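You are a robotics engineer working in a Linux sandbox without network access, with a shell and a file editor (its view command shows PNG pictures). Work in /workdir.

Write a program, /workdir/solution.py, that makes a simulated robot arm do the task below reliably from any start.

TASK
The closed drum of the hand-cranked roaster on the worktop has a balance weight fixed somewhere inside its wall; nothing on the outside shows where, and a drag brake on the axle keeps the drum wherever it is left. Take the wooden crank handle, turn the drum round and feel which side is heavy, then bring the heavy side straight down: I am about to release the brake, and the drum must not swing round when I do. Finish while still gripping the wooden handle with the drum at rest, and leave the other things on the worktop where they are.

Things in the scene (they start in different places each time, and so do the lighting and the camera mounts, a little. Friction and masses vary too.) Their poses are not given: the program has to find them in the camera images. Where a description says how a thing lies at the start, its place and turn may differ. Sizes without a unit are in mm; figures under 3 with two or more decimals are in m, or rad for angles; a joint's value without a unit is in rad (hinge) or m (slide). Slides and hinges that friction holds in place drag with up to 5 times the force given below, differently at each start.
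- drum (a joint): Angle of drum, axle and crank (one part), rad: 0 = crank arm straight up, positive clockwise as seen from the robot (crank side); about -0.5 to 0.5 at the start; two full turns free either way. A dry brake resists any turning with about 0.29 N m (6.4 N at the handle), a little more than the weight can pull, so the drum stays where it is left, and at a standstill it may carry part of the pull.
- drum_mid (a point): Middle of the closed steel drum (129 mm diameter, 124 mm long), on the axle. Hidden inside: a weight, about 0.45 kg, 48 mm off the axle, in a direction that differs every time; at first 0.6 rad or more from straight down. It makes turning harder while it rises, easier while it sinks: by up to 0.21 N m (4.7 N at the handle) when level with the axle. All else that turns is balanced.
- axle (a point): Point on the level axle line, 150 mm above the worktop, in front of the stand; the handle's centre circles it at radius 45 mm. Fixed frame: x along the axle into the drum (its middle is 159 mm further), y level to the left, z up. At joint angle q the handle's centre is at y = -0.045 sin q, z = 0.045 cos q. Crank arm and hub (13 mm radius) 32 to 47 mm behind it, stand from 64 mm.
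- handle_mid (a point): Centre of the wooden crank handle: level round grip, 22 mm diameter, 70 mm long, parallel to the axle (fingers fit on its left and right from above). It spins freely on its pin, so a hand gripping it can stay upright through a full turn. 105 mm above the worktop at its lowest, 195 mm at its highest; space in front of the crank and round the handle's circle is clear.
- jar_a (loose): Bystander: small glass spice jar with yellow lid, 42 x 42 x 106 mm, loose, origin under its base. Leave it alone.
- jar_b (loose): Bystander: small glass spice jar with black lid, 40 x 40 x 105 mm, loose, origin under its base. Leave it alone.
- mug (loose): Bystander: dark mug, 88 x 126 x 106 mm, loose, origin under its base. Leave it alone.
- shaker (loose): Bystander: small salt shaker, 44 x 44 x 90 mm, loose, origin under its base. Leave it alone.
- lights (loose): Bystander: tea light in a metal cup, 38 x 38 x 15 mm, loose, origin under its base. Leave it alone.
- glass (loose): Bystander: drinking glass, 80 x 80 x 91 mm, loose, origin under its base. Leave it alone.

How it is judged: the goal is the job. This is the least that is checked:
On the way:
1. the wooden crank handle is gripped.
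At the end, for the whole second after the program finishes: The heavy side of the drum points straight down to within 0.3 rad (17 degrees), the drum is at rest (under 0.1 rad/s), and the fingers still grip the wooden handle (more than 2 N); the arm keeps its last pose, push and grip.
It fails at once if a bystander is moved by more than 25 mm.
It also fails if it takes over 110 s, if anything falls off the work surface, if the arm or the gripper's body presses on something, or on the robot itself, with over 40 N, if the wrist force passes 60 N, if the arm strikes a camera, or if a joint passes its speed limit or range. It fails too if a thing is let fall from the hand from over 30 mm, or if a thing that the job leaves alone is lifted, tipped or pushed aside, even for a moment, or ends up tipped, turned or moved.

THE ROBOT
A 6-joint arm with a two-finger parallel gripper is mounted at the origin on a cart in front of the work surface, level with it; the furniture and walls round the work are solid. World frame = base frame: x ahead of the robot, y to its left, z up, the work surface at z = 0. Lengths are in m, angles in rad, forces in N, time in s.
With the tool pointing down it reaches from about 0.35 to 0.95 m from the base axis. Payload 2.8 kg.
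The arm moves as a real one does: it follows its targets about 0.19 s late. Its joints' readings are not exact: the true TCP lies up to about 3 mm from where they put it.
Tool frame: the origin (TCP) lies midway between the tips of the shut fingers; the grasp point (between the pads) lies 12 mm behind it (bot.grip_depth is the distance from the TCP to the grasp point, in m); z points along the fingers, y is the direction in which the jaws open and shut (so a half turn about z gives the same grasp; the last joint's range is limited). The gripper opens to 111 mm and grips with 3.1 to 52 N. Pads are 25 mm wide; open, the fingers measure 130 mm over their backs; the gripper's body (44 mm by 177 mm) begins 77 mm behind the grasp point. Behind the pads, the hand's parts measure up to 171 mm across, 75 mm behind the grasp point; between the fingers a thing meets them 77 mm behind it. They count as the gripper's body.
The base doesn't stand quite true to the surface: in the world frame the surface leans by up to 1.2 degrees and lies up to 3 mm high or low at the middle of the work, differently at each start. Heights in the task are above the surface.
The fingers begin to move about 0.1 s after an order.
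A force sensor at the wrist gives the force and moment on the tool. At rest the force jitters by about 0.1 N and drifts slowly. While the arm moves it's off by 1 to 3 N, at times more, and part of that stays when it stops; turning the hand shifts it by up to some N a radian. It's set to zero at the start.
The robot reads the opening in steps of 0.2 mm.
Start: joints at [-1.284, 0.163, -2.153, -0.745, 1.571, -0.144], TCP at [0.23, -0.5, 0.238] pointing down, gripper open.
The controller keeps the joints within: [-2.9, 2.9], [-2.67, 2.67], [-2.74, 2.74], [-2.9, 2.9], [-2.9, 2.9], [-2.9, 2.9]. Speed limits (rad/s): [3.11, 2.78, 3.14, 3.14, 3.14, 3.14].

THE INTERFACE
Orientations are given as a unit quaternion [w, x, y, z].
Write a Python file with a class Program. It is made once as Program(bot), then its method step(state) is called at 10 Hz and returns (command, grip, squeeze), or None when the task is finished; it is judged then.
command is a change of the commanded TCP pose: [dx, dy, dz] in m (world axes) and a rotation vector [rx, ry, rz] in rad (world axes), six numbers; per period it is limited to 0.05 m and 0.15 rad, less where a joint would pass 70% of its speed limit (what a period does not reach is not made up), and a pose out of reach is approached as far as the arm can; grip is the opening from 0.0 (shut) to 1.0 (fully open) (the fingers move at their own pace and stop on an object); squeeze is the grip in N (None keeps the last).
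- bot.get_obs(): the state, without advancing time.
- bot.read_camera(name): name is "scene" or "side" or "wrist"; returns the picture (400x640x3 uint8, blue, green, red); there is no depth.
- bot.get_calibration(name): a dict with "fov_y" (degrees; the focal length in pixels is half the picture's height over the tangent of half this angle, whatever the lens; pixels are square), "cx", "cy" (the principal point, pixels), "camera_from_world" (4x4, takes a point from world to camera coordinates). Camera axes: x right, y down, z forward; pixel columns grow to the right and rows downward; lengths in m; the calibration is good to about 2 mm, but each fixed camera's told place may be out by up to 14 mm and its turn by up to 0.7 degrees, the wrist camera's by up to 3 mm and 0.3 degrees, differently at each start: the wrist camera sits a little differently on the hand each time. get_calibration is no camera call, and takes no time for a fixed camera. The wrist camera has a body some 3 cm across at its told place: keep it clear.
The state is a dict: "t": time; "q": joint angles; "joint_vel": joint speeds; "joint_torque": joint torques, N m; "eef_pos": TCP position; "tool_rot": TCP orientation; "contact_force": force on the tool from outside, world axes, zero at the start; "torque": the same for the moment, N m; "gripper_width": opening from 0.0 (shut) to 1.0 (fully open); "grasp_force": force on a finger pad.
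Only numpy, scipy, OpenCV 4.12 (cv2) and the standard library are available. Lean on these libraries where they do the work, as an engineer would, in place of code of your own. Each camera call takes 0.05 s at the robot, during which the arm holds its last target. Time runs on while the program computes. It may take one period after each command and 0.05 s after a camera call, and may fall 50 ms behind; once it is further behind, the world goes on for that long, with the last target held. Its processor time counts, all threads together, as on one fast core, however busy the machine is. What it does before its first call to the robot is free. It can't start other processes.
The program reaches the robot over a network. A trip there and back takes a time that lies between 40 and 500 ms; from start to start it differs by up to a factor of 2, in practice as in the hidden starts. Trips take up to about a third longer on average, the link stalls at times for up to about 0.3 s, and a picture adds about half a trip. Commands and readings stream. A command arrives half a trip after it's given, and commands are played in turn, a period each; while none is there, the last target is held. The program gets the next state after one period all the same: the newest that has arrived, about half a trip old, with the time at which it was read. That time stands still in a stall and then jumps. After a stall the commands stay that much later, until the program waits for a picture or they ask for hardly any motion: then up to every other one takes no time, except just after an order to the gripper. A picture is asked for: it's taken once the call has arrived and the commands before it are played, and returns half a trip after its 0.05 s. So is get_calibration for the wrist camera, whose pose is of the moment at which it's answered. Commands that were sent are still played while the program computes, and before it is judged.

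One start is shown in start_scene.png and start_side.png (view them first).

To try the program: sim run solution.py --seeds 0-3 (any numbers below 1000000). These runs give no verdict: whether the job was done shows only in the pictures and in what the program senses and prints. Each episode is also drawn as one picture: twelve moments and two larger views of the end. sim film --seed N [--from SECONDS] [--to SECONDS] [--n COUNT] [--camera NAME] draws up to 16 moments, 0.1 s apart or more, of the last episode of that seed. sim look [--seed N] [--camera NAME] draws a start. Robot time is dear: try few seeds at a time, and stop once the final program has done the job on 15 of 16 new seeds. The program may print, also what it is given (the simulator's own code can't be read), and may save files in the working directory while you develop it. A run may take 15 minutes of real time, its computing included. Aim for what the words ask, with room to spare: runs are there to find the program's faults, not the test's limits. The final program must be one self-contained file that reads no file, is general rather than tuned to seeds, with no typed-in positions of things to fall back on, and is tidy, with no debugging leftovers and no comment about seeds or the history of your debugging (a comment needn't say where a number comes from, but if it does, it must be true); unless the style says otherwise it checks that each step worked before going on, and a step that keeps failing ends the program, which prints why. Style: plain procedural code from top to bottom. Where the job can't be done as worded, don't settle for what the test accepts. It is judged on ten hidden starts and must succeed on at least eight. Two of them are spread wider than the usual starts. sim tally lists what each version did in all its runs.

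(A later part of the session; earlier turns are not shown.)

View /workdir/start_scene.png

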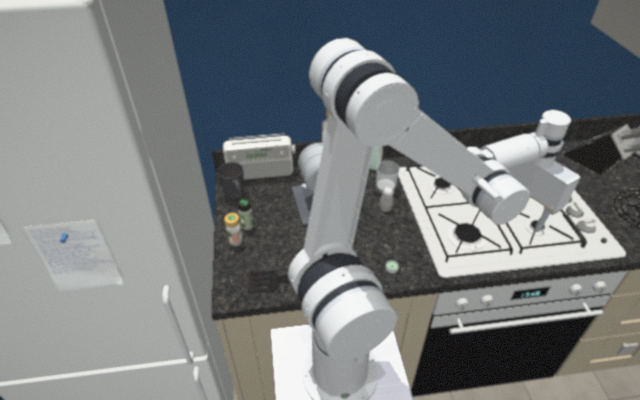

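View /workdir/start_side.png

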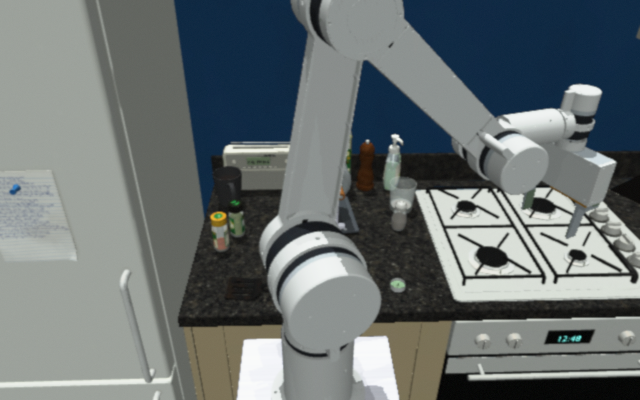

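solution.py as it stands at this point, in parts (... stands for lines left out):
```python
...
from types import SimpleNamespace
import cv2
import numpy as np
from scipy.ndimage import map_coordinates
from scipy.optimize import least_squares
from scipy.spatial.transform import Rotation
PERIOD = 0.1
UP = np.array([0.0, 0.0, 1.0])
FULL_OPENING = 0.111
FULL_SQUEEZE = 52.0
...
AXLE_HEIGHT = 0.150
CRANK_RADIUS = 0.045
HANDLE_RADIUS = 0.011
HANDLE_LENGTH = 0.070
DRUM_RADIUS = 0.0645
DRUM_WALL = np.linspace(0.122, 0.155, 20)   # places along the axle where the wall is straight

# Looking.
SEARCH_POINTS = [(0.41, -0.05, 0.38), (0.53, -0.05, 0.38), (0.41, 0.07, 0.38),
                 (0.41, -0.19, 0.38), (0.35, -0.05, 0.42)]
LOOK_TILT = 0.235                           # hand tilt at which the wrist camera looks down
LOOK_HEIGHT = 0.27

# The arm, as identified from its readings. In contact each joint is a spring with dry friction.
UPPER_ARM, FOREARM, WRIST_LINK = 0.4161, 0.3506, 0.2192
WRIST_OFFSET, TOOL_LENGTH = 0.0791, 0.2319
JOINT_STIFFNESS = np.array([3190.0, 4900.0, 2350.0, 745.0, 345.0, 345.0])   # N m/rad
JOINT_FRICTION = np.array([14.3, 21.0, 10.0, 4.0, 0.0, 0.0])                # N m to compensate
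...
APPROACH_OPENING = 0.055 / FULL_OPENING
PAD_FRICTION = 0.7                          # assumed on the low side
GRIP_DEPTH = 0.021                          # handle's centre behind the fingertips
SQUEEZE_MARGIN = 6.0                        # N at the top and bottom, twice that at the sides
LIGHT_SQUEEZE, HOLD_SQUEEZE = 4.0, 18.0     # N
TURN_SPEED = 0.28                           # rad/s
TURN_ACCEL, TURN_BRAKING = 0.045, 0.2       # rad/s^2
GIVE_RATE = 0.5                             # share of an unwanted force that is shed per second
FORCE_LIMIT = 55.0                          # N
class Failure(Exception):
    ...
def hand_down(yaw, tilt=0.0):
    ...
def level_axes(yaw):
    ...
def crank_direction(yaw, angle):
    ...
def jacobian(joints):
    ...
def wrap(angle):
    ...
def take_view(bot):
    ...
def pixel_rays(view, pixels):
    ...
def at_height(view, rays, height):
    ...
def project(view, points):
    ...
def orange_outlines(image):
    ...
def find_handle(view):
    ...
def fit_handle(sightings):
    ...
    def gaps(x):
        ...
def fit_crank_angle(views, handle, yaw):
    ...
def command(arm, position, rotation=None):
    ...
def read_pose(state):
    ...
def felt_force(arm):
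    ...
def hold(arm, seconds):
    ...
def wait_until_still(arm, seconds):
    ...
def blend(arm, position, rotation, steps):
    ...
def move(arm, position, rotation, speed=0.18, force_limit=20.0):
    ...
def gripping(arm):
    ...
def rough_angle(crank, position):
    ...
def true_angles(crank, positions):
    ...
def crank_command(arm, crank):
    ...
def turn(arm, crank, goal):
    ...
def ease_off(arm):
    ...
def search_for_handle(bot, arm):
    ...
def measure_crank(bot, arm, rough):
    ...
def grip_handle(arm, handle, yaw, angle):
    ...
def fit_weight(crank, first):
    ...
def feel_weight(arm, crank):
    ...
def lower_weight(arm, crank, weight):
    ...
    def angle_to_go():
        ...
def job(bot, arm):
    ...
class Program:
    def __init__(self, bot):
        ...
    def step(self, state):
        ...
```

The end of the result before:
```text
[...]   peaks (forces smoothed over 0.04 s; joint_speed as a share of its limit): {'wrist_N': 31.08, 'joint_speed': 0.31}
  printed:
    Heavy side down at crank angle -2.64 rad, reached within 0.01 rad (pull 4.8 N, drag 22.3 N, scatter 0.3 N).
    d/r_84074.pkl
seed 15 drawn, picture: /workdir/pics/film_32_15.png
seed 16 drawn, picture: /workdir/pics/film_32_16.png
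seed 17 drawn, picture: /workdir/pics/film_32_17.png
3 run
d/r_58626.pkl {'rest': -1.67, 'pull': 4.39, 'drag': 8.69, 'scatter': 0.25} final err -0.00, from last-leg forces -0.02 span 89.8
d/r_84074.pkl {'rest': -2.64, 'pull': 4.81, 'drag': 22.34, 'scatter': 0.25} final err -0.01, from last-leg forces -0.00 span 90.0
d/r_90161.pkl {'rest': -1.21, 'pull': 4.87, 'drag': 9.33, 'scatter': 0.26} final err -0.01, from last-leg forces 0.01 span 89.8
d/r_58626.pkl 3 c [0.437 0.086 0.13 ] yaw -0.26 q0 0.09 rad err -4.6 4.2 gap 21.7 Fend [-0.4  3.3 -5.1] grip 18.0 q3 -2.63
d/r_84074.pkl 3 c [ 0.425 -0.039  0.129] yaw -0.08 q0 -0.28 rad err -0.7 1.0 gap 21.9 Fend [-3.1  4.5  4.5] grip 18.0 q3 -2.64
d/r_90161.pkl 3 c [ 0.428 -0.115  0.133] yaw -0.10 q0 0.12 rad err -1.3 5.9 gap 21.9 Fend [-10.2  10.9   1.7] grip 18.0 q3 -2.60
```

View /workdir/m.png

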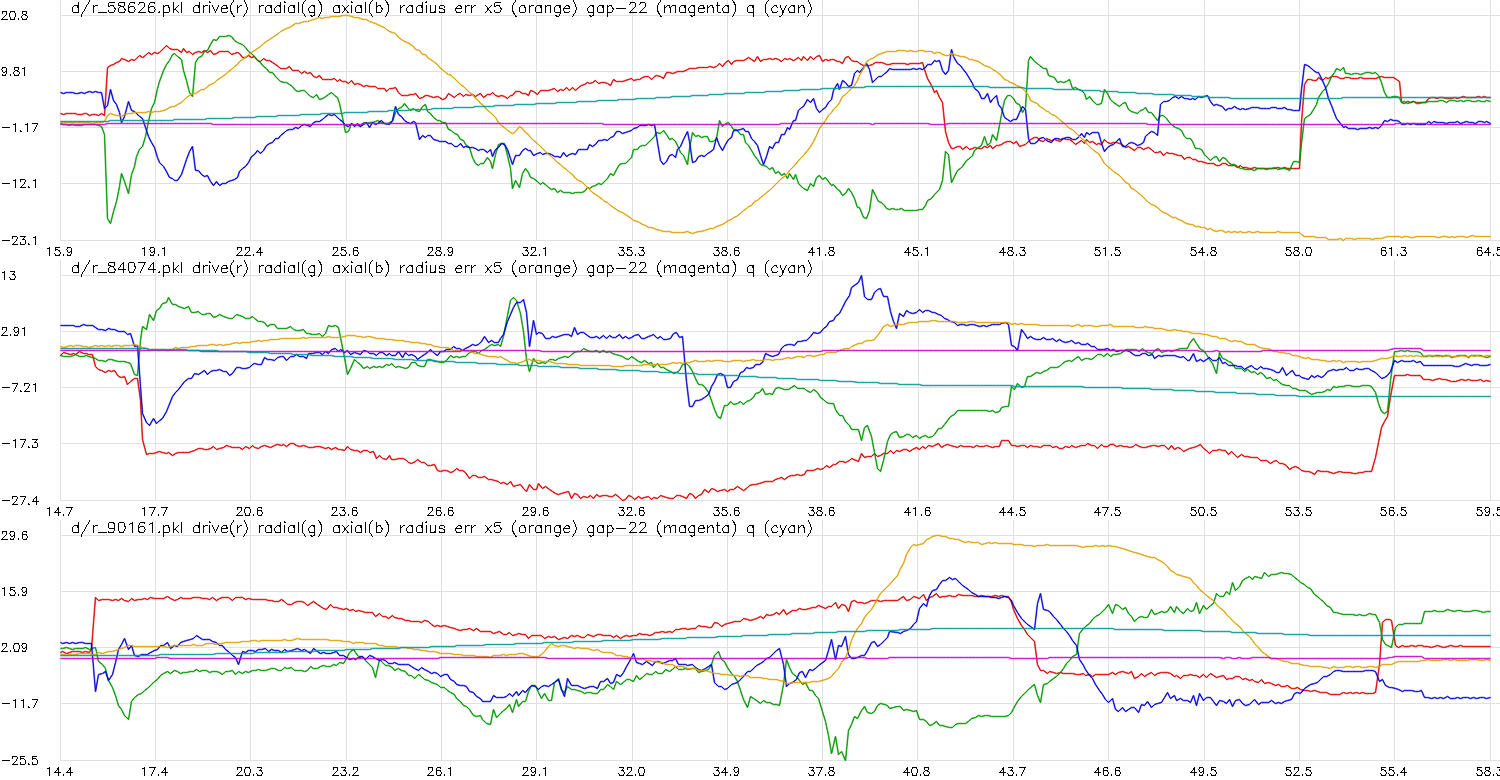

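```bash
cd /workdir; sed -i 's/^# Looking\.$/# Looking: places from which the wrist camera sees the worktop, tried in turn./' solution.py; cat solution.py; sim run solution.py --seeds 100-107
```

```text
"""Turn the roaster's drum by its crank, feel the hidden weight, and leave it straight down.

The job is the generator `job`, read from top to bottom; each `yield` is one control period.
"""
from types import SimpleNamespace

import cv2
import numpy as np
from scipy.ndimage import map_coordinates
from scipy.optimize import least_squares
from scipy.spatial.transform import Rotation

PERIOD = 0.1
UP = np.array([0.0, 0.0, 1.0])
FULL_OPENING = 0.111
FULL_SQUEEZE = 52.0

# The roaster.
AXLE_HEIGHT = 0.150
CRANK_RADIUS = 0.045
HANDLE_RADIUS = 0.011
HANDLE_LENGTH = 0.070
DRUM_RADIUS = 0.0645
DRUM_WALL = np.linspace(0.122, 0.155, 20)   # places along the axle where the wall is straight

# Looking: places from which the wrist camera sees the worktop, tried in turn.
SEARCH_POINTS = [(0.41, -0.05, 0.38), (0.53, -0.05, 0.38), (0.41, 0.07, 0.38),
                 (0.41, -0.19, 0.38), (0.35, -0.05, 0.42)]
LOOK_TILT = 0.235                           # hand tilt at which the wrist camera looks down
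LOOK_HEIGHT = 0.27

# The arm, as identified from its readings. In contact each joint is a spring with dry friction.
UPPER_ARM, FOREARM, WRIST_LINK = 0.4161, 0.3506, 0.2192
WRIST_OFFSET, TOOL_LENGTH = 0.0791, 0.2319
JOINT_STIFFNESS = np.array([3190.0, 4900.0, 2350.0, 745.0, 345.0, 345.0])   # N m/rad
JOINT_FRICTION = np.array([14.3, 21.0, 10.0, 4.0, 0.0, 0.0])                # N m to compensate

# Gripping and turning.
APPROACH_OPENING = 0.055 / FULL_OPENING
PAD_FRICTION = 0.7                          # assumed on the low side
GRIP_DEPTH = 0.021                          # handle's centre behind the fingertips
SQUEEZE_MARGIN = 6.0                        # N at the top and bottom, twice that at the sides
LIGHT_SQUEEZE, HOLD_SQUEEZE = 4.0, 18.0     # N
TURN_SPEED = 0.28                           # rad/s
TURN_ACCEL, TURN_BRAKING = 0.045, 0.2       # rad/s^2
GIVE_RATE = 0.5                             # share of an unwanted force that is shed per second
FORCE_LIMIT = 55.0                          # N


class Failure(Exception):
    """A step did not work, so the job cannot go on."""


# ---------------------------------------------------------------- geometry

def hand_down(yaw, tilt=0.0):
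    """Tool pointing down with its x axis along `yaw`, fingertips swung forward by `tilt`."""
    return Rotation.from_euler("ZYX", [yaw, -tilt, np.pi])


def level_axes(yaw):
    """Unit vectors along the axle and to its left."""
    return np.array([np.cos(yaw), np.sin(yaw), 0.0]), np.array([-np.sin(yaw), np.cos(yaw), 0.0])


def crank_direction(yaw, angle):
    """Unit vector from the axle to the handle at a crank angle."""
    return np.cos(angle) * UP - np.sin(angle) * level_axes(yaw)[1]


def jacobian(joints):
    """TCP velocity and spin (rows) per joint speed (columns)."""
    frame, point, pivots, axes = Rotation.identity(), np.zeros(3), [], []
    chain = [((0, 0, 1), (0, 0, 0)), ((0, 1, 0), (0, 0, UPPER_ARM)), ((0, -1, 0), (0, 0, FOREARM)),
             ((0, 1, 0), (0, WRIST_OFFSET, WRIST_LINK)), ((0, 0, 1), (0, -TOOL_LENGTH, 0)),
             ((0, -1, 0), (0, 0, 0))]
    for angle, (axis, link) in zip(joints, chain):
        pivots.append(point)
        axes.append(frame.apply(axis))
        frame = frame * Rotation.from_rotvec(angle * np.array(axis))
        point = point + frame.apply(link)
    return np.c_[np.cross(axes, point - np.array(pivots)), axes].T


def wrap(angle):
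    return (angle + np.pi) % (2 * np.pi) - np.pi


# ---------------------------------------------------------------- vision

def take_view(bot):
    image = bot.read_camera("wrist")
    calibration = bot.get_calibration("wrist")
    pose = np.linalg.inv(calibration["camera_from_world"])
    focal = image.shape[0] / 2 / np.tan(np.radians(calibration["fov_y"]) / 2)
    return SimpleNamespace(image=image, axes=pose[:3, :3], eye=pose[:3, 3], focal=focal,
                           centre=np.array([calibration["cx"], calibration["cy"]]))


def pixel_rays(view, pixels):
    return np.c_[(pixels - view.centre) / view.focal, np.ones(len(pixels))] @ view.axes.T


def at_height(view, rays, height):
    return view.eye + rays * (height - view.eye[2]) / rays[:, 2:]


def project(view, points):
    local = (points - view.eye) @ view.axes
    return view.centre + view.focal * local[..., :2] / local[..., 2:]


def orange_outlines(image):
    """Convex outlines of the blobs with the wood's colour, which glare turns pale yellow."""
    hsv = cv2.cvtColor(image, cv2.COLOR_BGR2HSV)
    mask = cv2.inRange(hsv, (7, 105, 55), (20, 255, 255)) | cv2.inRange(hsv, (7, 70, 235), (32, 170, 255))
    mask = cv2.morphologyEx(mask, cv2.MORPH_OPEN, np.ones((5, 5), np.uint8))
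    for contour in cv2.findContours(mask, cv2.RETR_EXTERNAL, cv2.CHAIN_APPROX_SIMPLE)[0]:
        cv2.fillConvexPoly(mask, cv2.convexHull(contour), 255)
    return cv2.findContours(mask, cv2.RETR_EXTERNAL, cv2.CHAIN_APPROX_NONE)[0]


def find_handle(view):
    """The orange blob of the handle's size: its rough pose and outline rays, or None."""
    height = AXLE_HEIGHT + CRANK_RADIUS
    best, best_misfit = None, 0.25
    for contour in orange_outlines(view.image):
        rays = pixel_rays(view, contour[:, 0])
        outline = at_height(view, rays, height)[:, :2]
        middle, (length, width), degrees = cv2.minAreaRect(outline.astype(np.float32))
        if length < width:
            length, width, degrees = width, length, degrees + 90
        misfit = max(abs(length / HANDLE_LENGTH - 1), abs(width / (2 * HANDLE_RADIUS) - 1))
        if misfit < best_misfit:
            best_misfit = misfit
            best = SimpleNamespace(view=view, rays=rays, middle=np.r_[middle, height],
                                   yaw=np.radians((degrees + 90) % 180 - 90))
    return best


def fit_handle(sightings):
    """Middle and yaw of the level cylinder that the outline rays graze, and the rms misfit."""
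    guess = np.mean([s.middle for s in sightings], axis=0)
    yaw = np.mean([s.yaw for s in sightings])
    along, left = level_axes(yaw)
    eyes, rays = [], []
    for s in sightings:
        on_flank = np.abs((at_height(s.view, s.rays, guess[2]) - guess) @ along) < 0.42 * HANDLE_LENGTH
        rays.append(s.rays[on_flank])
        eyes.append(np.tile(s.view.eye, (on_flank.sum(), 1)))
    eyes, rays = np.vstack(eyes), np.vstack(rays)

    def gaps(x):
        shift, rise, heading, radius = x
        normals = np.cross(rays, level_axes(heading)[0])
        normals /= np.linalg.norm(normals, axis=1, keepdims=True)
        return np.abs(np.sum((guess + shift * left + rise * UP - eyes) * normals, axis=1)) - radius

    fit = least_squares(lambda x: 1000 * gaps(x), [0, 0, yaw, HANDLE_RADIUS], loss="soft_l1", f_scale=0.5)
    middle = guess + fit.x[0] * left + fit.x[1] * UP
    reaches = [(at_height(s.view, s.rays, middle[2] + HANDLE_RADIUS) - middle) @ along for s in sightings]
    middle += along * np.mean([(r.min() + r.max()) / 2 for r in reaches])
    return middle, fit.x[2], np.sqrt(np.mean(gaps(fit.x) ** 2))


def fit_crank_angle(views, handle, yaw):
    """The crank angle that puts the drum's outline on bright-to-dark edges, and their contrast."""
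    along, left = level_axes(yaw)
    angles = np.arange(-0.9, 0.9, 0.008)
    axles = np.array([handle - CRANK_RADIUS * crank_direction(yaw, a) for a in angles])
    radii = DRUM_RADIUS + np.arange(-0.0065, 0.002, 0.0005)
    contrasts = []
    for view in views:
        grey = cv2.cvtColor(view.image, cv2.COLOR_BGR2GRAY).astype(np.float32)
        across, above = (view.eye - axles) @ left, (view.eye - axles) @ UP
        for side in (-1, 1):
            bearing = (np.arctan2(across, above)[:, None]
                       + side * np.arccos(radii / np.hypot(across, above)[:, None]))[..., None]
            rim = axles[:, None] + radii[:, None] * (np.sin(bearing) * left + np.cos(bearing) * UP)
            pixels = project(view, rim[:, :, None] + DRUM_WALL[:, None] * along)
            shade = map_coordinates(grey, [pixels[..., 1], pixels[..., 0]], order=1, mode="nearest").mean(axis=2)
            contrasts.append(shade[:, :-4] - shade[:, 4:])
    score = np.exp(np.mean(np.log(np.maximum(contrasts, 1.0)), axis=0)).max(axis=1)
    return angles[score.argmax()], score.max()


# ---------------------------------------------------------------- motion

def command(arm, position, rotation=None):
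    """One period's order that takes the commanded pose to the given one."""
    rotation = arm.rotation if rotation is None else rotation
    change = np.r_[position - arm.position, (rotation * arm.rotation.inv()).as_rotvec()]
    arm.position, arm.rotation = position, rotation
    return change, arm.opening, arm.squeeze


def read_pose(state):
    return np.array(state["eef_pos"]), Rotation.from_quat(np.roll(state["tool_rot"], -1))


def felt_force(arm):
    return arm.state["contact_force"] - arm.force_zero


def hold(arm, seconds):
    """Stay put; returns the mean force felt."""
    forces = []
    for _ in range(round(seconds / PERIOD)):
        yield command(arm, arm.position)
        forces.append(felt_force(arm))
    return np.mean(forces, axis=0)


def wait_until_still(arm, seconds):
    """Hold until the hand has stayed in one place for `seconds`."""
    since = arm.state
    for _ in range(60):
        yield command(arm, arm.position)
        if np.linalg.norm(arm.state["eef_pos"] - since["eef_pos"]) > 0.0003:
            since = arm.state
        elif arm.state["t"] - since["t"] >= seconds:
            return
    raise Failure("the hand does not come to rest")


def blend(arm, position, rotation, steps):
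    """Poses that lead smoothly from the commanded pose to the given one."""
    shift, twist = position - arm.position, (rotation * arm.rotation.inv()).as_rotvec()
    shares = (1 - np.cos(np.pi * np.arange(1, steps + 1) / steps)) / 2
    return [(arm.position + s * shift, Rotation.from_rotvec(s * twist) * arm.rotation) for s in shares]


def move(arm, position, rotation, speed=0.18, force_limit=20.0):
    """Straight move through free air, ending when the arm has arrived."""
    seconds = max(np.linalg.norm(position - arm.position) / speed,
                  (rotation * arm.rotation.inv()).magnitude() / 0.5, 0.8)
    path = blend(arm, position, rotation, int(seconds / PERIOD))
    for step, pose in enumerate(path + path[-1:] * 30, start=1):
        yield command(arm, *pose)
        if np.linalg.norm(felt_force(arm)) > force_limit:
            yield command(arm, arm.state["eef_pos"])
            raise Failure("the hand met something on its way")
        if step >= len(path) and np.linalg.norm(arm.state["eef_pos"] - position) < 0.002:
            return
    raise Failure("the arm did not reach its target")


def gripping(arm):
    gap = arm.state["gripper_width"] * FULL_OPENING
    return arm.state["grasp_force"] > 3.0 and abs(gap - 2 * HANDLE_RADIUS) < 0.004


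def rough_angle(crank, position):
    """Crank angle of a hand position on the planned circle."""
    spoke = position - crank.centre
    return np.arctan2(-spoke @ level_axes(crank.yaw)[1], spoke @ UP)


def true_angles(crank, positions):
    """Crank angles along a hand path that includes a full turn.

    The handle may slip up or down the pads but not sideways. So its sideways place gives its height,
    except at the sides of the circle, where the slip found before and after is carried across.
    """
    spokes = np.array(positions) - crank.centre
    across, above = spokes @ level_axes(crank.yaw)[1], spokes @ UP
    across -= (across.min() + across.max()) / 2
    clear = np.flatnonzero(np.abs(across) < 0.88 * CRANK_RADIUS)
    slip = above[clear] - np.sign(above[clear]) * np.sqrt(CRANK_RADIUS ** 2 - across[clear] ** 2)
    return np.unwrap(np.arctan2(-across, above - np.interp(np.arange(len(above)), clear, slip)))


def crank_command(arm, crank):
    """Order for the planned crank angle, led by what the joints lose to friction and load."""
    jac = jacobian(arm.state["q"])
    spoke = crank_direction(crank.yaw, crank.angle)
    tangent = crank_direction(crank.yaw, crank.angle + np.pi / 2)
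    rates, quadrature = (np.linalg.inv(jac)[:, :3] @ np.c_[tangent, spoke]).T
    senses = np.clip(rates / (0.06 * np.hypot(rates, quadrature) + 1e-6), -1, 1)
    torques = (crank.sense * senses * JOINT_FRICTION - crank.preload
               + jac[:3].T @ (crank.drive * tangent + crank.give))
    lead = jac @ (torques / JOINT_STIFFNESS)
    return command(arm, crank.centre + CRANK_RADIUS * spoke + lead[:3],
                   Rotation.from_rotvec(lead[3:]) * crank.hand)


def turn(arm, crank, goal):
    """Crank to the angle `goal`, stop there, and log the hand's positions and forces on the way.

    The arm is very stiff along the crank at the top and bottom of the circle. The grip is therefore
    only a little firmer than the drag needs, so that there the handle can slip up or down the pads.
    """
    sense = np.sign(goal - crank.angle)
    speed, load, last_time = 0.0, crank.drag, -1.0
    while abs(goal - crank.angle) > 1e-6:
        if arm.state["t"] > last_time:
            last_time, position, force = arm.state["t"], arm.state["eef_pos"], felt_force(arm)
            if np.linalg.norm(force) > FORCE_LIMIT:
                raise Failure("the crank jams")
            if arm.state["gripper_width"] * FULL_OPENING < HANDLE_RADIUS:
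                raise Failure("the handle slipped out of the fingers")
            crank.positions.append(position)
            crank.forces.append(force)
            tangent = crank_direction(crank.yaw, rough_angle(crank, position) + np.pi / 2)
            drive = -force @ tangent
            crank.drive += 0.3 * (sense * max(sense * drive, 0.0) - crank.drive)
            crank.give = crank.give + GIVE_RATE * PERIOD * (force + drive * tangent)
            load = max(abs(drive), load - 3.0 * PERIOD)
        remaining = abs(goal - crank.angle)
        speed = min(speed + TURN_ACCEL * PERIOD, TURN_SPEED, np.sqrt(2 * TURN_BRAKING * remaining))
        crank.angle += sense * min(remaining, speed * PERIOD)
        crank.sense += np.clip(sense - crank.sense, -0.25, 0.25)
        share = abs(np.cos(crank.angle)) + abs(np.sin(crank.angle)) / PAD_FRICTION
        arm.squeeze = min(load * share / 2 + SQUEEZE_MARGIN * (1 + np.sin(crank.angle) ** 4), FULL_SQUEEZE)
        yield crank_command(arm, crank)
    yield from hold(arm, 0.6)
    yield from wait_until_still(arm, 0.3)


def ease_off(arm):
    """Stop pushing: take the command back to where the hand is, and lighten the grip to shed strain."""
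    for position, rotation in blend(arm, *read_pose(arm.state), steps=6):
        yield command(arm, position, rotation)
    for squeeze in np.linspace(arm.squeeze, LIGHT_SQUEEZE, 5):
        arm.squeeze = squeeze
        yield command(arm, arm.position)
    yield from hold(arm, 0.8)


# ---------------------------------------------------------------- the job

def search_for_handle(bot, arm):
    for point in SEARCH_POINTS:
        yield from move(arm, np.array(point), hand_down(0.0, LOOK_TILT))
        sighting = find_handle(take_view(bot))
        if sighting:
            return sighting
    raise Failure("the wooden handle is not to be seen")


def measure_crank(bot, arm, rough):
    """Look from both sides; returns the handle's middle, the axle's yaw and the crank angle."""
    along, left = level_axes(rough.yaw)
    over_handle = np.r_[rough.middle[:2], LOOK_HEIGHT] - 0.01 * along
    for rise in (0.0, 0.025, 0.05):
        sightings = []
        for side in (1, -1):
            # The slight turn keeps the handle's edges from lying along a pixel column.
            yield from move(arm, over_handle + side * 0.04 * left + rise * UP,
                            hand_down(rough.yaw + side * 0.08, LOOK_TILT))
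            sightings.append(find_handle(take_view(bot)))
        if not all(sightings):
            continue
        handle, yaw, misfit = fit_handle(sightings)
        angle, contrast = fit_crank_angle([s.view for s in sightings], handle, yaw)
        height_error = handle[2] - CRANK_RADIUS * np.cos(angle) - AXLE_HEIGHT
        if misfit < 0.0008 and contrast > 15 and abs(height_error) < 0.012:
            return handle, yaw, angle
    raise Failure("the pictures of the crank do not fit the roaster's shape")


def grip_handle(arm, handle, yaw, angle):
    """Come down on the handle, zero the force and close gently; returns the cranking state."""
    along, left = level_axes(yaw)
    target = handle - GRIP_DEPTH * UP - 0.005 * along
    # Close to the base, leaning the wrist outward keeps the elbow off its limit.
    hand = hand_down(yaw, -np.clip(4.0 * (0.415 - np.hypot(*target[:2])), 0.0, 0.1))
    arm.opening = APPROACH_OPENING
    yield from move(arm, target + 0.055 * UP, hand)
    yield from move(arm, target, hand, speed=0.04, force_limit=10.0)
    yield from hold(arm, 0.4)
    arm.force_zero = arm.force_zero + (yield from hold(arm, 0.8))
    arm.position, arm.rotation = read_pose(arm.state)   # settled in free air, it is on its target
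    arm.opening, arm.squeeze = 0.0, LIGHT_SQUEEZE
    yield from hold(arm, 0.6)
    arm.squeeze = HOLD_SQUEEZE
    for _ in range(3):
        yield from hold(arm, 0.9)
        if gripping(arm):
            break
    else:
        raise Failure("the fingers did not close on the handle")
    # Closing draws the soft wrist sideways to where the handle really is.
    gripped_at = arm.position + ((arm.state["eef_pos"] - arm.position) @ left) * left
    # The servos still carry the friction of the descent; the base joint's share is read directly.
    preload = JOINT_FRICTION * np.sign(np.linalg.solve(jacobian(arm.state["q"]), np.r_[-UP, 0, 0, 0]))
    preload[0] = arm.state["joint_torque"][0]
    return SimpleNamespace(
        yaw=yaw, hand=arm.rotation, angle=angle, preload=preload, positions=[], forces=[],
        centre=gripped_at - CRANK_RADIUS * crank_direction(yaw, angle),
        sense=0.0,              # way of turning, -1 to 1
        drive=0.0,              # smoothed force that turns the crank clockwise
        give=np.zeros(3),       # force correction learnt from strain on the crank
        drag=22.0)              # drive that the grip is set for as a turn starts


def fit_weight(crank, first):
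    """Fit drive = drag + pull * sin(angle - rest) from sample `first` on; at `rest` the weight is lowest."""
    angles = true_angles(crank, crank.positions)[first:]
    drives = np.array([-force @ crank_direction(crank.yaw, angle + np.pi / 2)
                       for force, angle in zip(crank.forces[first:], angles)])
    moving = np.abs(angles - angles[0]) > 0.15
    terms = np.c_[np.sin(angles), -np.cos(angles), np.ones(len(angles))]
    fit = least_squares(lambda x: (terms @ x - drives)[moving], np.zeros(3), loss="soft_l1")
    return SimpleNamespace(rest=np.arctan2(fit.x[1], fit.x[0]), pull=np.hypot(*fit.x[:2]),
                           drag=abs(fit.x[2]), scatter=np.mean(np.abs(fit.fun)))


def feel_weight(arm, crank):
    """One full turn, starting downhill; if its forces are unclear, another one back."""
    sense = 1.0 if crank.angle > 0 else -1.0
    for way in (sense, -sense):
        first = len(crank.positions)
        yield from turn(arm, crank, crank.angle + way * (2 * np.pi + 0.35))
        weight = fit_weight(crank, first)
        crank.drag = weight.drag
        if weight.pull > max(1.5, 3 * weight.scatter):
            return weight
    raise Failure("no clear heavy side could be felt")


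def lower_weight(arm, crank, weight):
    """Turn the short way until the weight is straight down; returns the angle left over."""
    def angle_to_go():
        return wrap(weight.rest - true_angles(crank, crank.positions + [arm.state["eef_pos"]])[-1])

    for tolerance in (0.03, 0.05, 0.08):
        if abs(angle_to_go()) < tolerance:
            break
        yield from turn(arm, crank, crank.angle + angle_to_go())
    yield from ease_off(arm)
    arm.squeeze = HOLD_SQUEEZE
    yield from wait_until_still(arm, 2.5)
    if not gripping(arm):
        raise Failure("the handle is no longer in the fingers")
    if abs(angle_to_go()) > 0.15:
        raise Failure("the crank does not settle with the weight down")
    return angle_to_go()


def job(bot, arm):
    rough = yield from search_for_handle(bot, arm)
    handle, yaw, angle = yield from measure_crank(bot, arm, rough)
    crank = yield from grip_handle(arm, handle, yaw, angle)
    weight = yield from feel_weight(arm, crank)
    left_over = yield from lower_weight(arm, crank, weight)
    print(f"Heavy side down at crank angle {weight.rest:.2f} rad, reached within {abs(left_over):.2f} rad "
          f"(pull {weight.pull:.1f} N, drag {weight.drag:.1f} N, scatter {weight.scatter:.1f} N).")


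class Program:
    def __init__(self, bot):
        state = bot.get_obs()
        position, rotation = read_pose(state)
        self.arm = SimpleNamespace(state=state, position=position, rotation=rotation,
                                   opening=1.0, squeeze=None, force_zero=np.zeros(3))
        self.steps = job(bot, self.arm)

    def step(self, state):
        self.arm.state = state
        try:
            return next(self.steps, None)
        except Failure as reason:
            print(f"Giving up: {reason}.")
            return None
seed 100: ran (63.1 s)
  peaks (forces smoothed over 0.04 s; joint_speed as a share of its limit): {'wrist_N': 34.41, 'joint_speed': 0.3}
  printed:
    Heavy side down at crank angle 2.73 rad, reached within 0.00 rad (pull 4.7 N, drag 22.4 N, scatter 0.3 N).
seed 101: ran (63.14 s)
  peaks (forces smoothed over 0.04 s; joint_speed as a share of its limit): {'wrist_N': 27.36, 'joint_speed': 0.31}
  printed:
    Heavy side down at crank angle 1.47 rad, reached within 0.01 rad (pull 5.2 N, drag 10.9 N, scatter 0.2 N).
seed 102: ran (63.72 s)
  peaks (forces smoothed over 0.04 s; joint_speed as a share of its limit): {'wrist_N': 26.1, 'joint_speed': 0.28}
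  printed:
    Heavy side down at crank angle -3.02 rad, reached within 0.01 rad (pull 5.0 N, drag 11.5 N, scatter 0.2 N).
seed 103: ran (68.68 s)
  peaks (forces smoothed over 0.04 s; joint_speed as a share of its limit): {'wrist_N': 35.77, 'joint_speed': 0.33}
  printed:
    Heavy side down at crank angle -1.66 rad, reached within 0.01 rad (pull 4.2 N, drag 14.8 N, scatter 0.3 N).
seed 104: ran (65.65 s)
  peaks (forces smoothed over 0.04 s; joint_speed as a share of its limit): {'wrist_N': 44.51, 'joint_speed': 0.29}
  printed:
    Heavy side down at crank angle 2.14 rad, reached within 0.02 rad (pull 5.0 N, drag 22.3 N, scatter 0.3 N).
seed 105: ran (61.08 s)
  peaks (forces smoothed over 0.04 s; joint_speed as a share of its limit): {'wrist_N': 34.72, 'joint_speed': 0.24}
  printed:
    Heavy side down at crank angle -2.01 rad, reached within 0.01 rad (pull 4.5 N, drag 22.4 N, scatter 0.2 N).
seed 106: ran (64.78 s)
  peaks (forces smoothed over 0.04 s; joint_speed as a share of its limit): {'wrist_N': 24.19, 'joint_speed': 0.3}
  printed:
    Heavy side down at crank angle -1.66 rad, reached within 0.02 rad (pull 5.3 N, drag 10.2 N, scatter 0.3 N).
seed 107: ran (58.79 s)
  peaks (forces smoothed over 0.04 s; joint_speed as a share of its limit): {'wrist_N': 32.6, 'joint_speed': 0.28}
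  printed:
    Heavy side down at crank angle -1.52 rad, reached within 0.04 rad (pull 4.4 N, drag 10.2 N, scatter 0.2 N).
seed 100 drawn, picture: /workdir/pics/film_40_100.png
seed 101 drawn, picture: /workdir/pics/film_40_101.png
seed 102 drawn, picture: /workdir/pics/film_40_102.png
seed 103 drawn, picture: /workdir/pics/film_40_103.png
seed 104 drawn, picture: /workdir/pics/film_40_104.png
seed 105 drawn, picture: /workdir/pics/film_40_105.png
seed 106 drawn, picture: /workdir/pics/film_40_106.png
seed 107 drawn, picture: /workdir/pics/film_40_107.png
8 run
```

```bash
cd /workdir; sim run solution.py --seeds 108-115 | grep -v drawn; sim tally; sim film --seed 104 --from 12 --n 16 --camera wrist | tee o.txt; cp $(grep -o '/workdir/pics/[^ ]*png' o.txt | tail -1) m.png
```

View /workdir/m.png

View /workdir/pics/film_40_104.png

```text
seed 108: ran (56.18 s)
  peaks (forces smoothed over 0.04 s; joint_speed as a share of its limit): {'wrist_N': 36.91, 'joint_speed': 0.31}
  printed:
    Heavy side down at crank angle -1.51 rad, reached within 0.00 rad (pull 4.8 N, drag 22.5 N, scatter 0.2 N).
seed 109: ran (62.29 s)
  peaks (forces smoothed over 0.04 s; joint_speed as a share of its limit): {'wrist_N': 34.36, 'joint_speed': 0.24}
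  printed:
    Heavy side down at crank angle -1.95 rad, reached within 0.00 rad (pull 5.2 N, drag 22.5 N, scatter 0.2 N).
seed 110: ran (63.38 s)
  peaks (forces smoothed over 0.04 s; joint_speed as a share of its limit): {'wrist_N': 33.29, 'joint_speed': 0.32}
  printed:
    Heavy side down at crank angle 1.58 rad, reached within 0.00 rad (pull 4.8 N, drag 22.5 N, scatter 0.3 N).
seed 111: ran (61.99 s)
  peaks (forces smoothed over 0.04 s; joint_speed as a share of its limit): {'wrist_N': 47.98, 'joint_speed': 0.24}
  printed:
    Heavy side down at crank angle -1.61 rad, reached within 0.00 rad (pull 4.1 N, drag 12.5 N, scatter 0.2 N).
seed 112: ran (61.85 s)
  peaks (forces smoothed over 0.04 s; joint_speed as a share of its limit): {'wrist_N': 21.51, 'joint_speed': 0.29}
  printed:
    Heavy side down at crank angle -3.13 rad, reached within 0.01 rad (pull 4.8 N, drag 13.9 N, scatter 0.2 N).
seed 113: ran (59.83 s)
  peaks (forces smoothed over 0.04 s; joint_speed as a share of its limit): {'wrist_N': 40.72, 'joint_speed': 0.31}
  printed:
    Heavy side down at crank angle 1.17 rad, reached within 0.01 rad (pull 4.7 N, drag 22.4 N, scatter 0.2 N).
seed 114: ran (62.99 s)
  peaks (forces smoothed over 0.04 s; joint_speed as a share of its limit): {'wrist_N': 23.6, 'joint_speed': 0.22}
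  printed:
    Heavy side down at crank angle 2.57 rad, reached within 0.01 rad (pull 4.3 N, drag 17.4 N, scatter 0.2 N).
seed 115: ran (58.03 s)
  peaks (forces smoothed over 0.04 s; joint_speed as a share of its limit): {'wrist_N': 28.89, 'joint_speed': 0.29}
  printed:
    Heavy side down at crank angle -1.69 rad, reached within 0.01 rad (pull 4.2 N, drag 18.8 N, scatter 0.3 N).
8 run
versions 1-2: 2 runs
version 3, p1.py: 3 runs, on seeds 2-4; peak wrist force 1 N, highest fall 0 mm, largest shift of a thing to be left alone 1 mm
version 4, p2.py: 5 runs, on seeds 5-9; peak wrist force 1 N, highest fall 0 mm, largest shift of a thing to be left alone 1 mm
version 5, dev.py: 1 runs, on seeds 5; peak wrist force 60 N, highest fall 0 mm, largest shift of a thing to be left alone 0 mm
version 6, dev.py: 1 runs, on seeds 5; peak wrist force 55 N, highest fall 0 mm, largest shift of a thing to be left alone 0 mm
version 7, dev.py: 1 runs, on seeds 5; peak wrist force 26 N, highest fall 0 mm, largest shift of a thing to be left alone 0 mm
version 8, dev.py: 4 runs, on seeds 0-3; peak wrist force 36 N, highest fall 0 mm, largest shift of a thing to be left alone 1 mm
version 9, dev.py: 6 runs, on seeds 10-15; peak wrist force 33 N, highest fall 0 mm, largest shift of a thing to be left alone 1 mm
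version 10, dev.py: 1 runs, on seeds 11; peak wrist force 35 N, highest fall 0 mm, largest shift of a thing to be left alone 1 mm
version 11, dev.py: 2 runs, on seeds 14-15; peak wrist force 32 N, highest fall 0 mm, largest shift of a thing to be left alone 1 mm
version 12, dev.py: 3 runs, on seeds 14-16; peak wrist force 31 N, highest fall 0 mm, largest shift of a thing to be left alone 1 mm
version 13, dev.py: 3 runs, on seeds 15-17; peak wrist force 31 N, highest fall 0 mm, largest shift of a thing to be left alone 1 mm
version 14, solution.py as it stands: 16 runs, on seeds 100-115; peak wrist force 48 N, highest fall 0 mm, largest shift of a thing to be left alone 1 mm
picture: /workdir/pics/part_0_104.png
```

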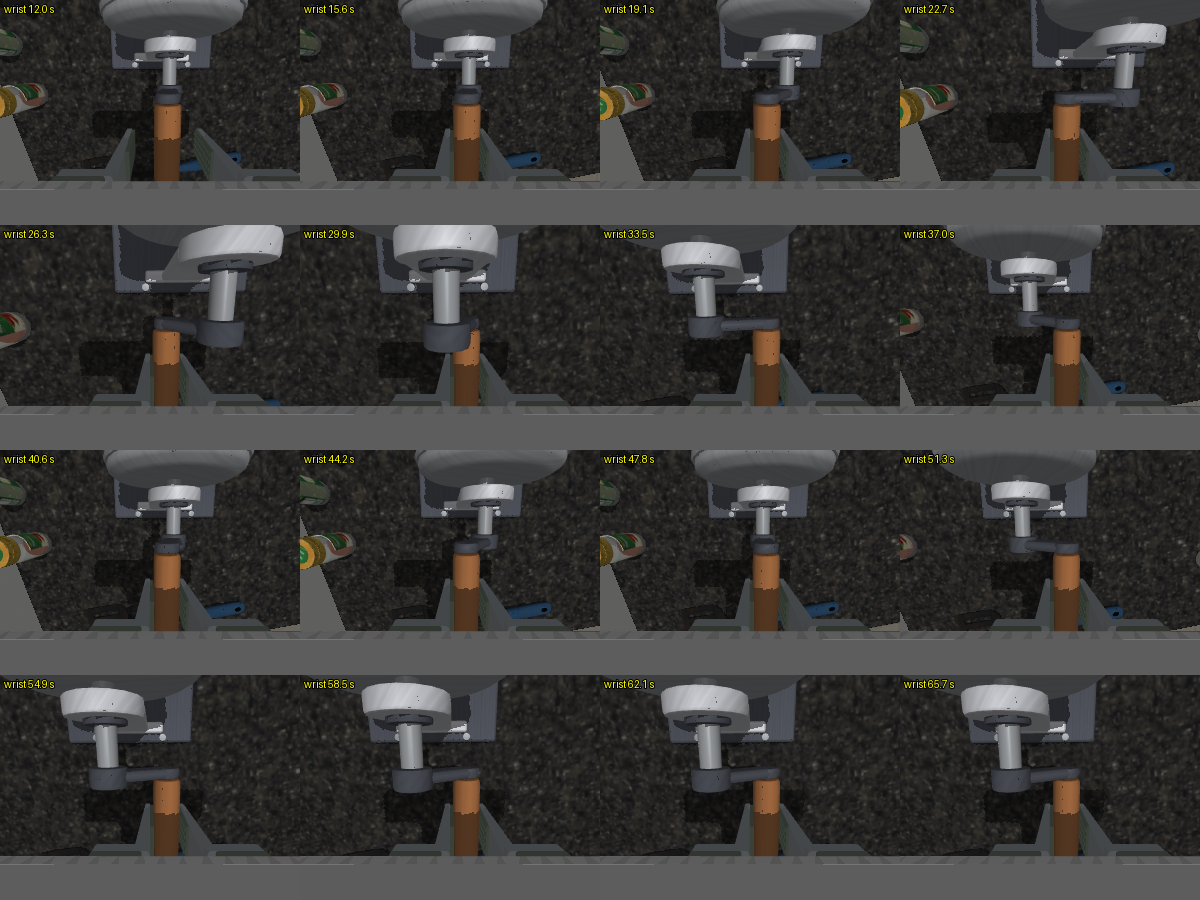

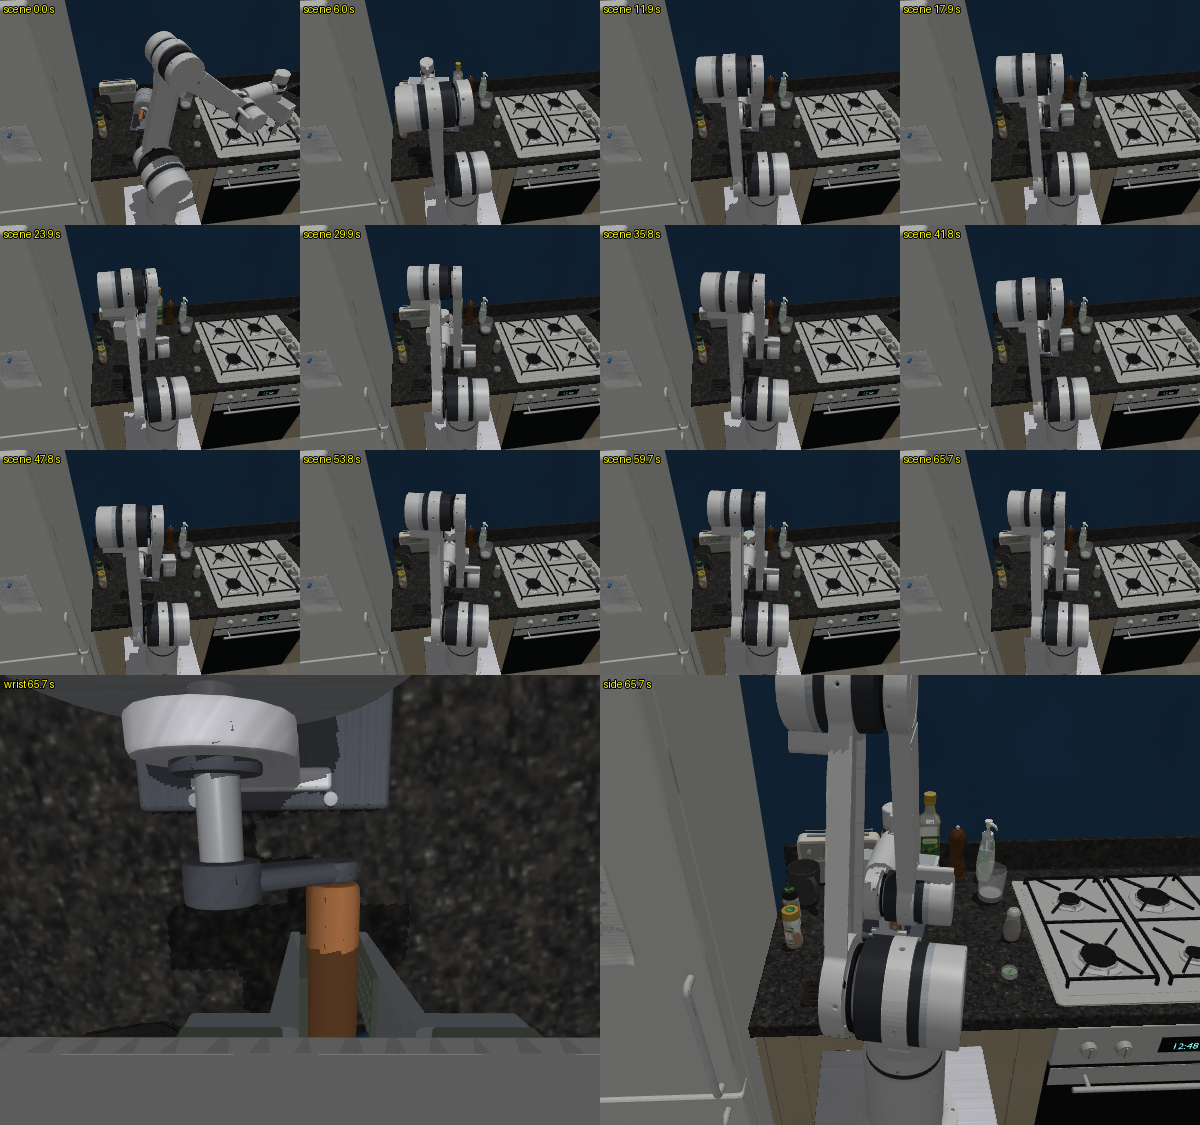

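```bash
cd /workdir; sim film --seed 111 --from 11 --n 16 --camera wrist | tee o.txt; cp $(grep -o '/workdir/pics/[^ ]*png' o.txt | tail -1) w.png; sim film --seed 111 --from 11 --n 16 --camera side | tee o.txt; cp $(grep -o '/workdir/pics/[^ ]*png' o.txt | tail -1) s.png; python3 -c "
import cv2,numpy as np; cv2.imwrite('m.png',np.vstack([cv2.imread('w.png'),cv2.imread('s.png')]))"
```

View /workdir/m.png

```text
picture: /workdir/pics/part_1_111.png
picture: /workdir/pics/part_2_111.png
```

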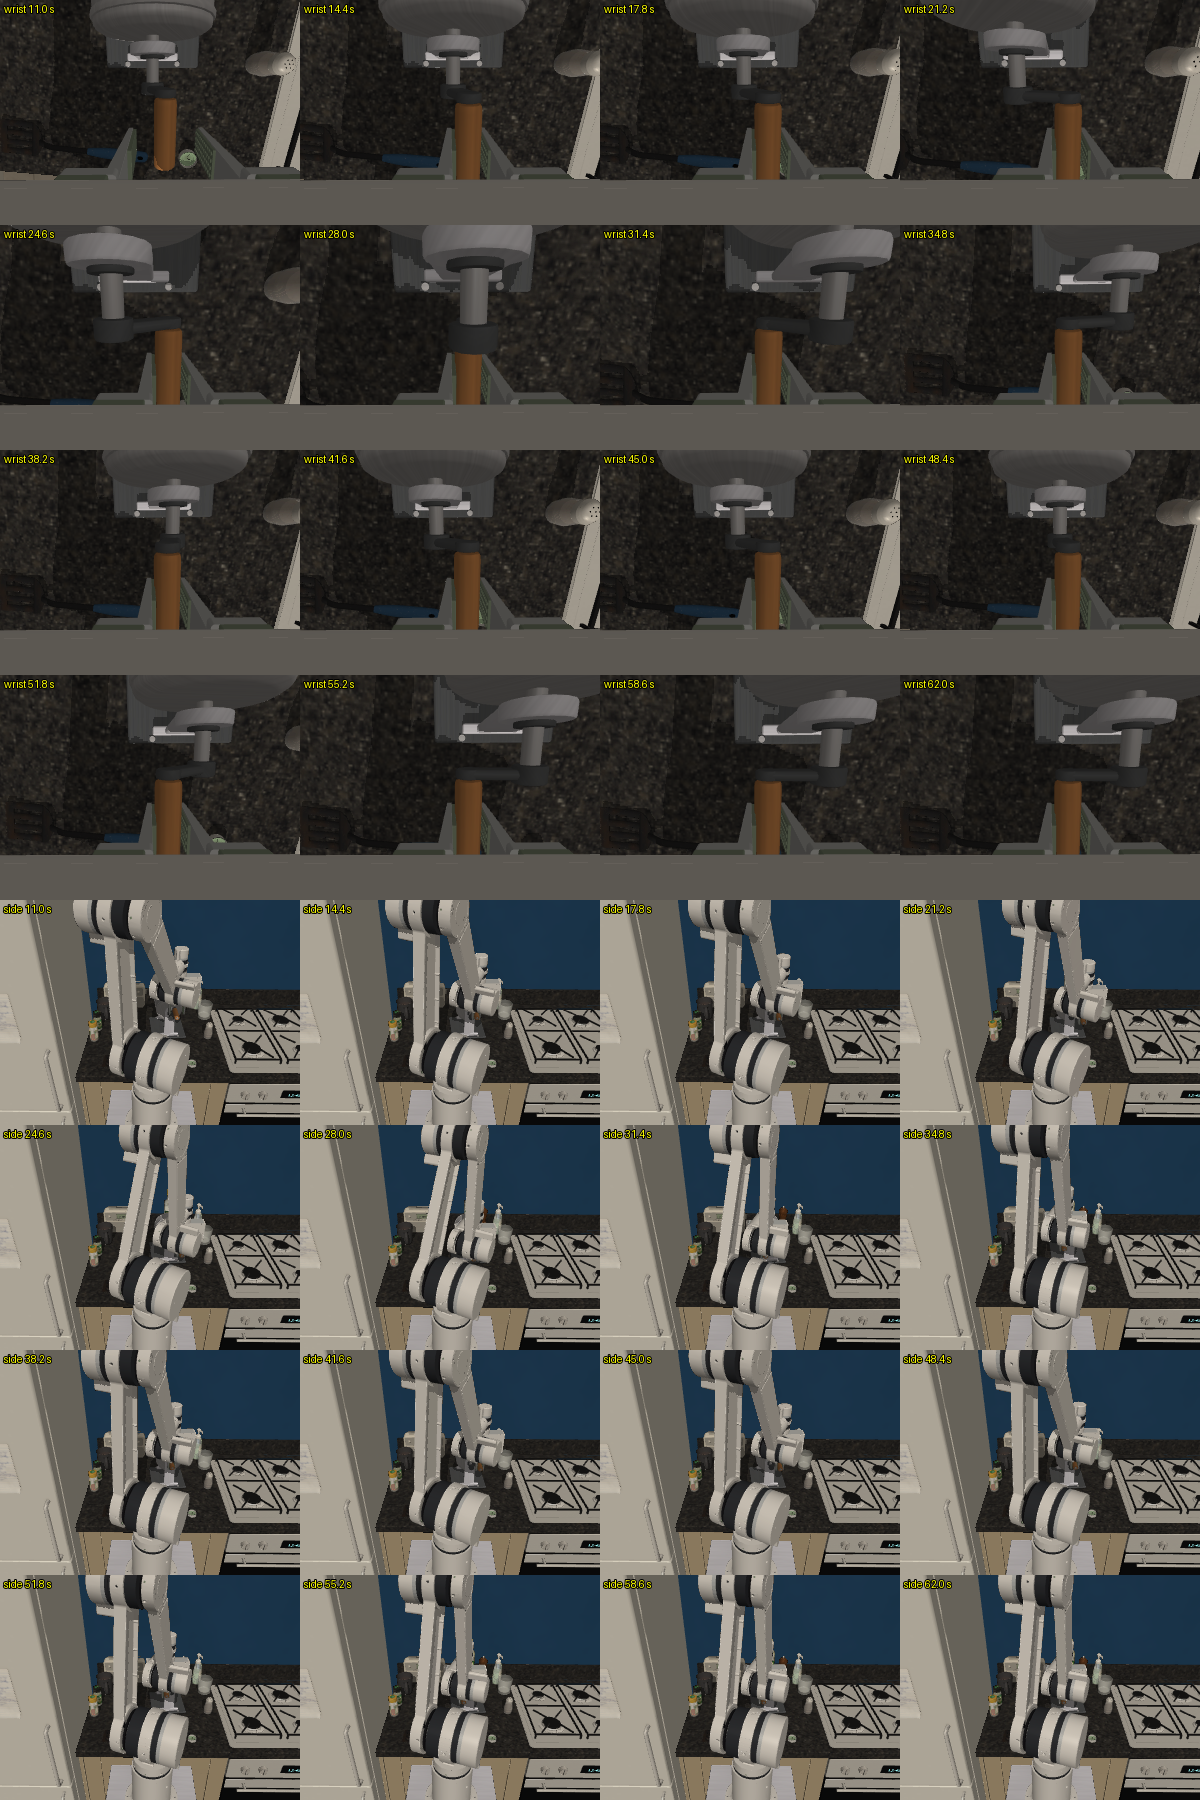

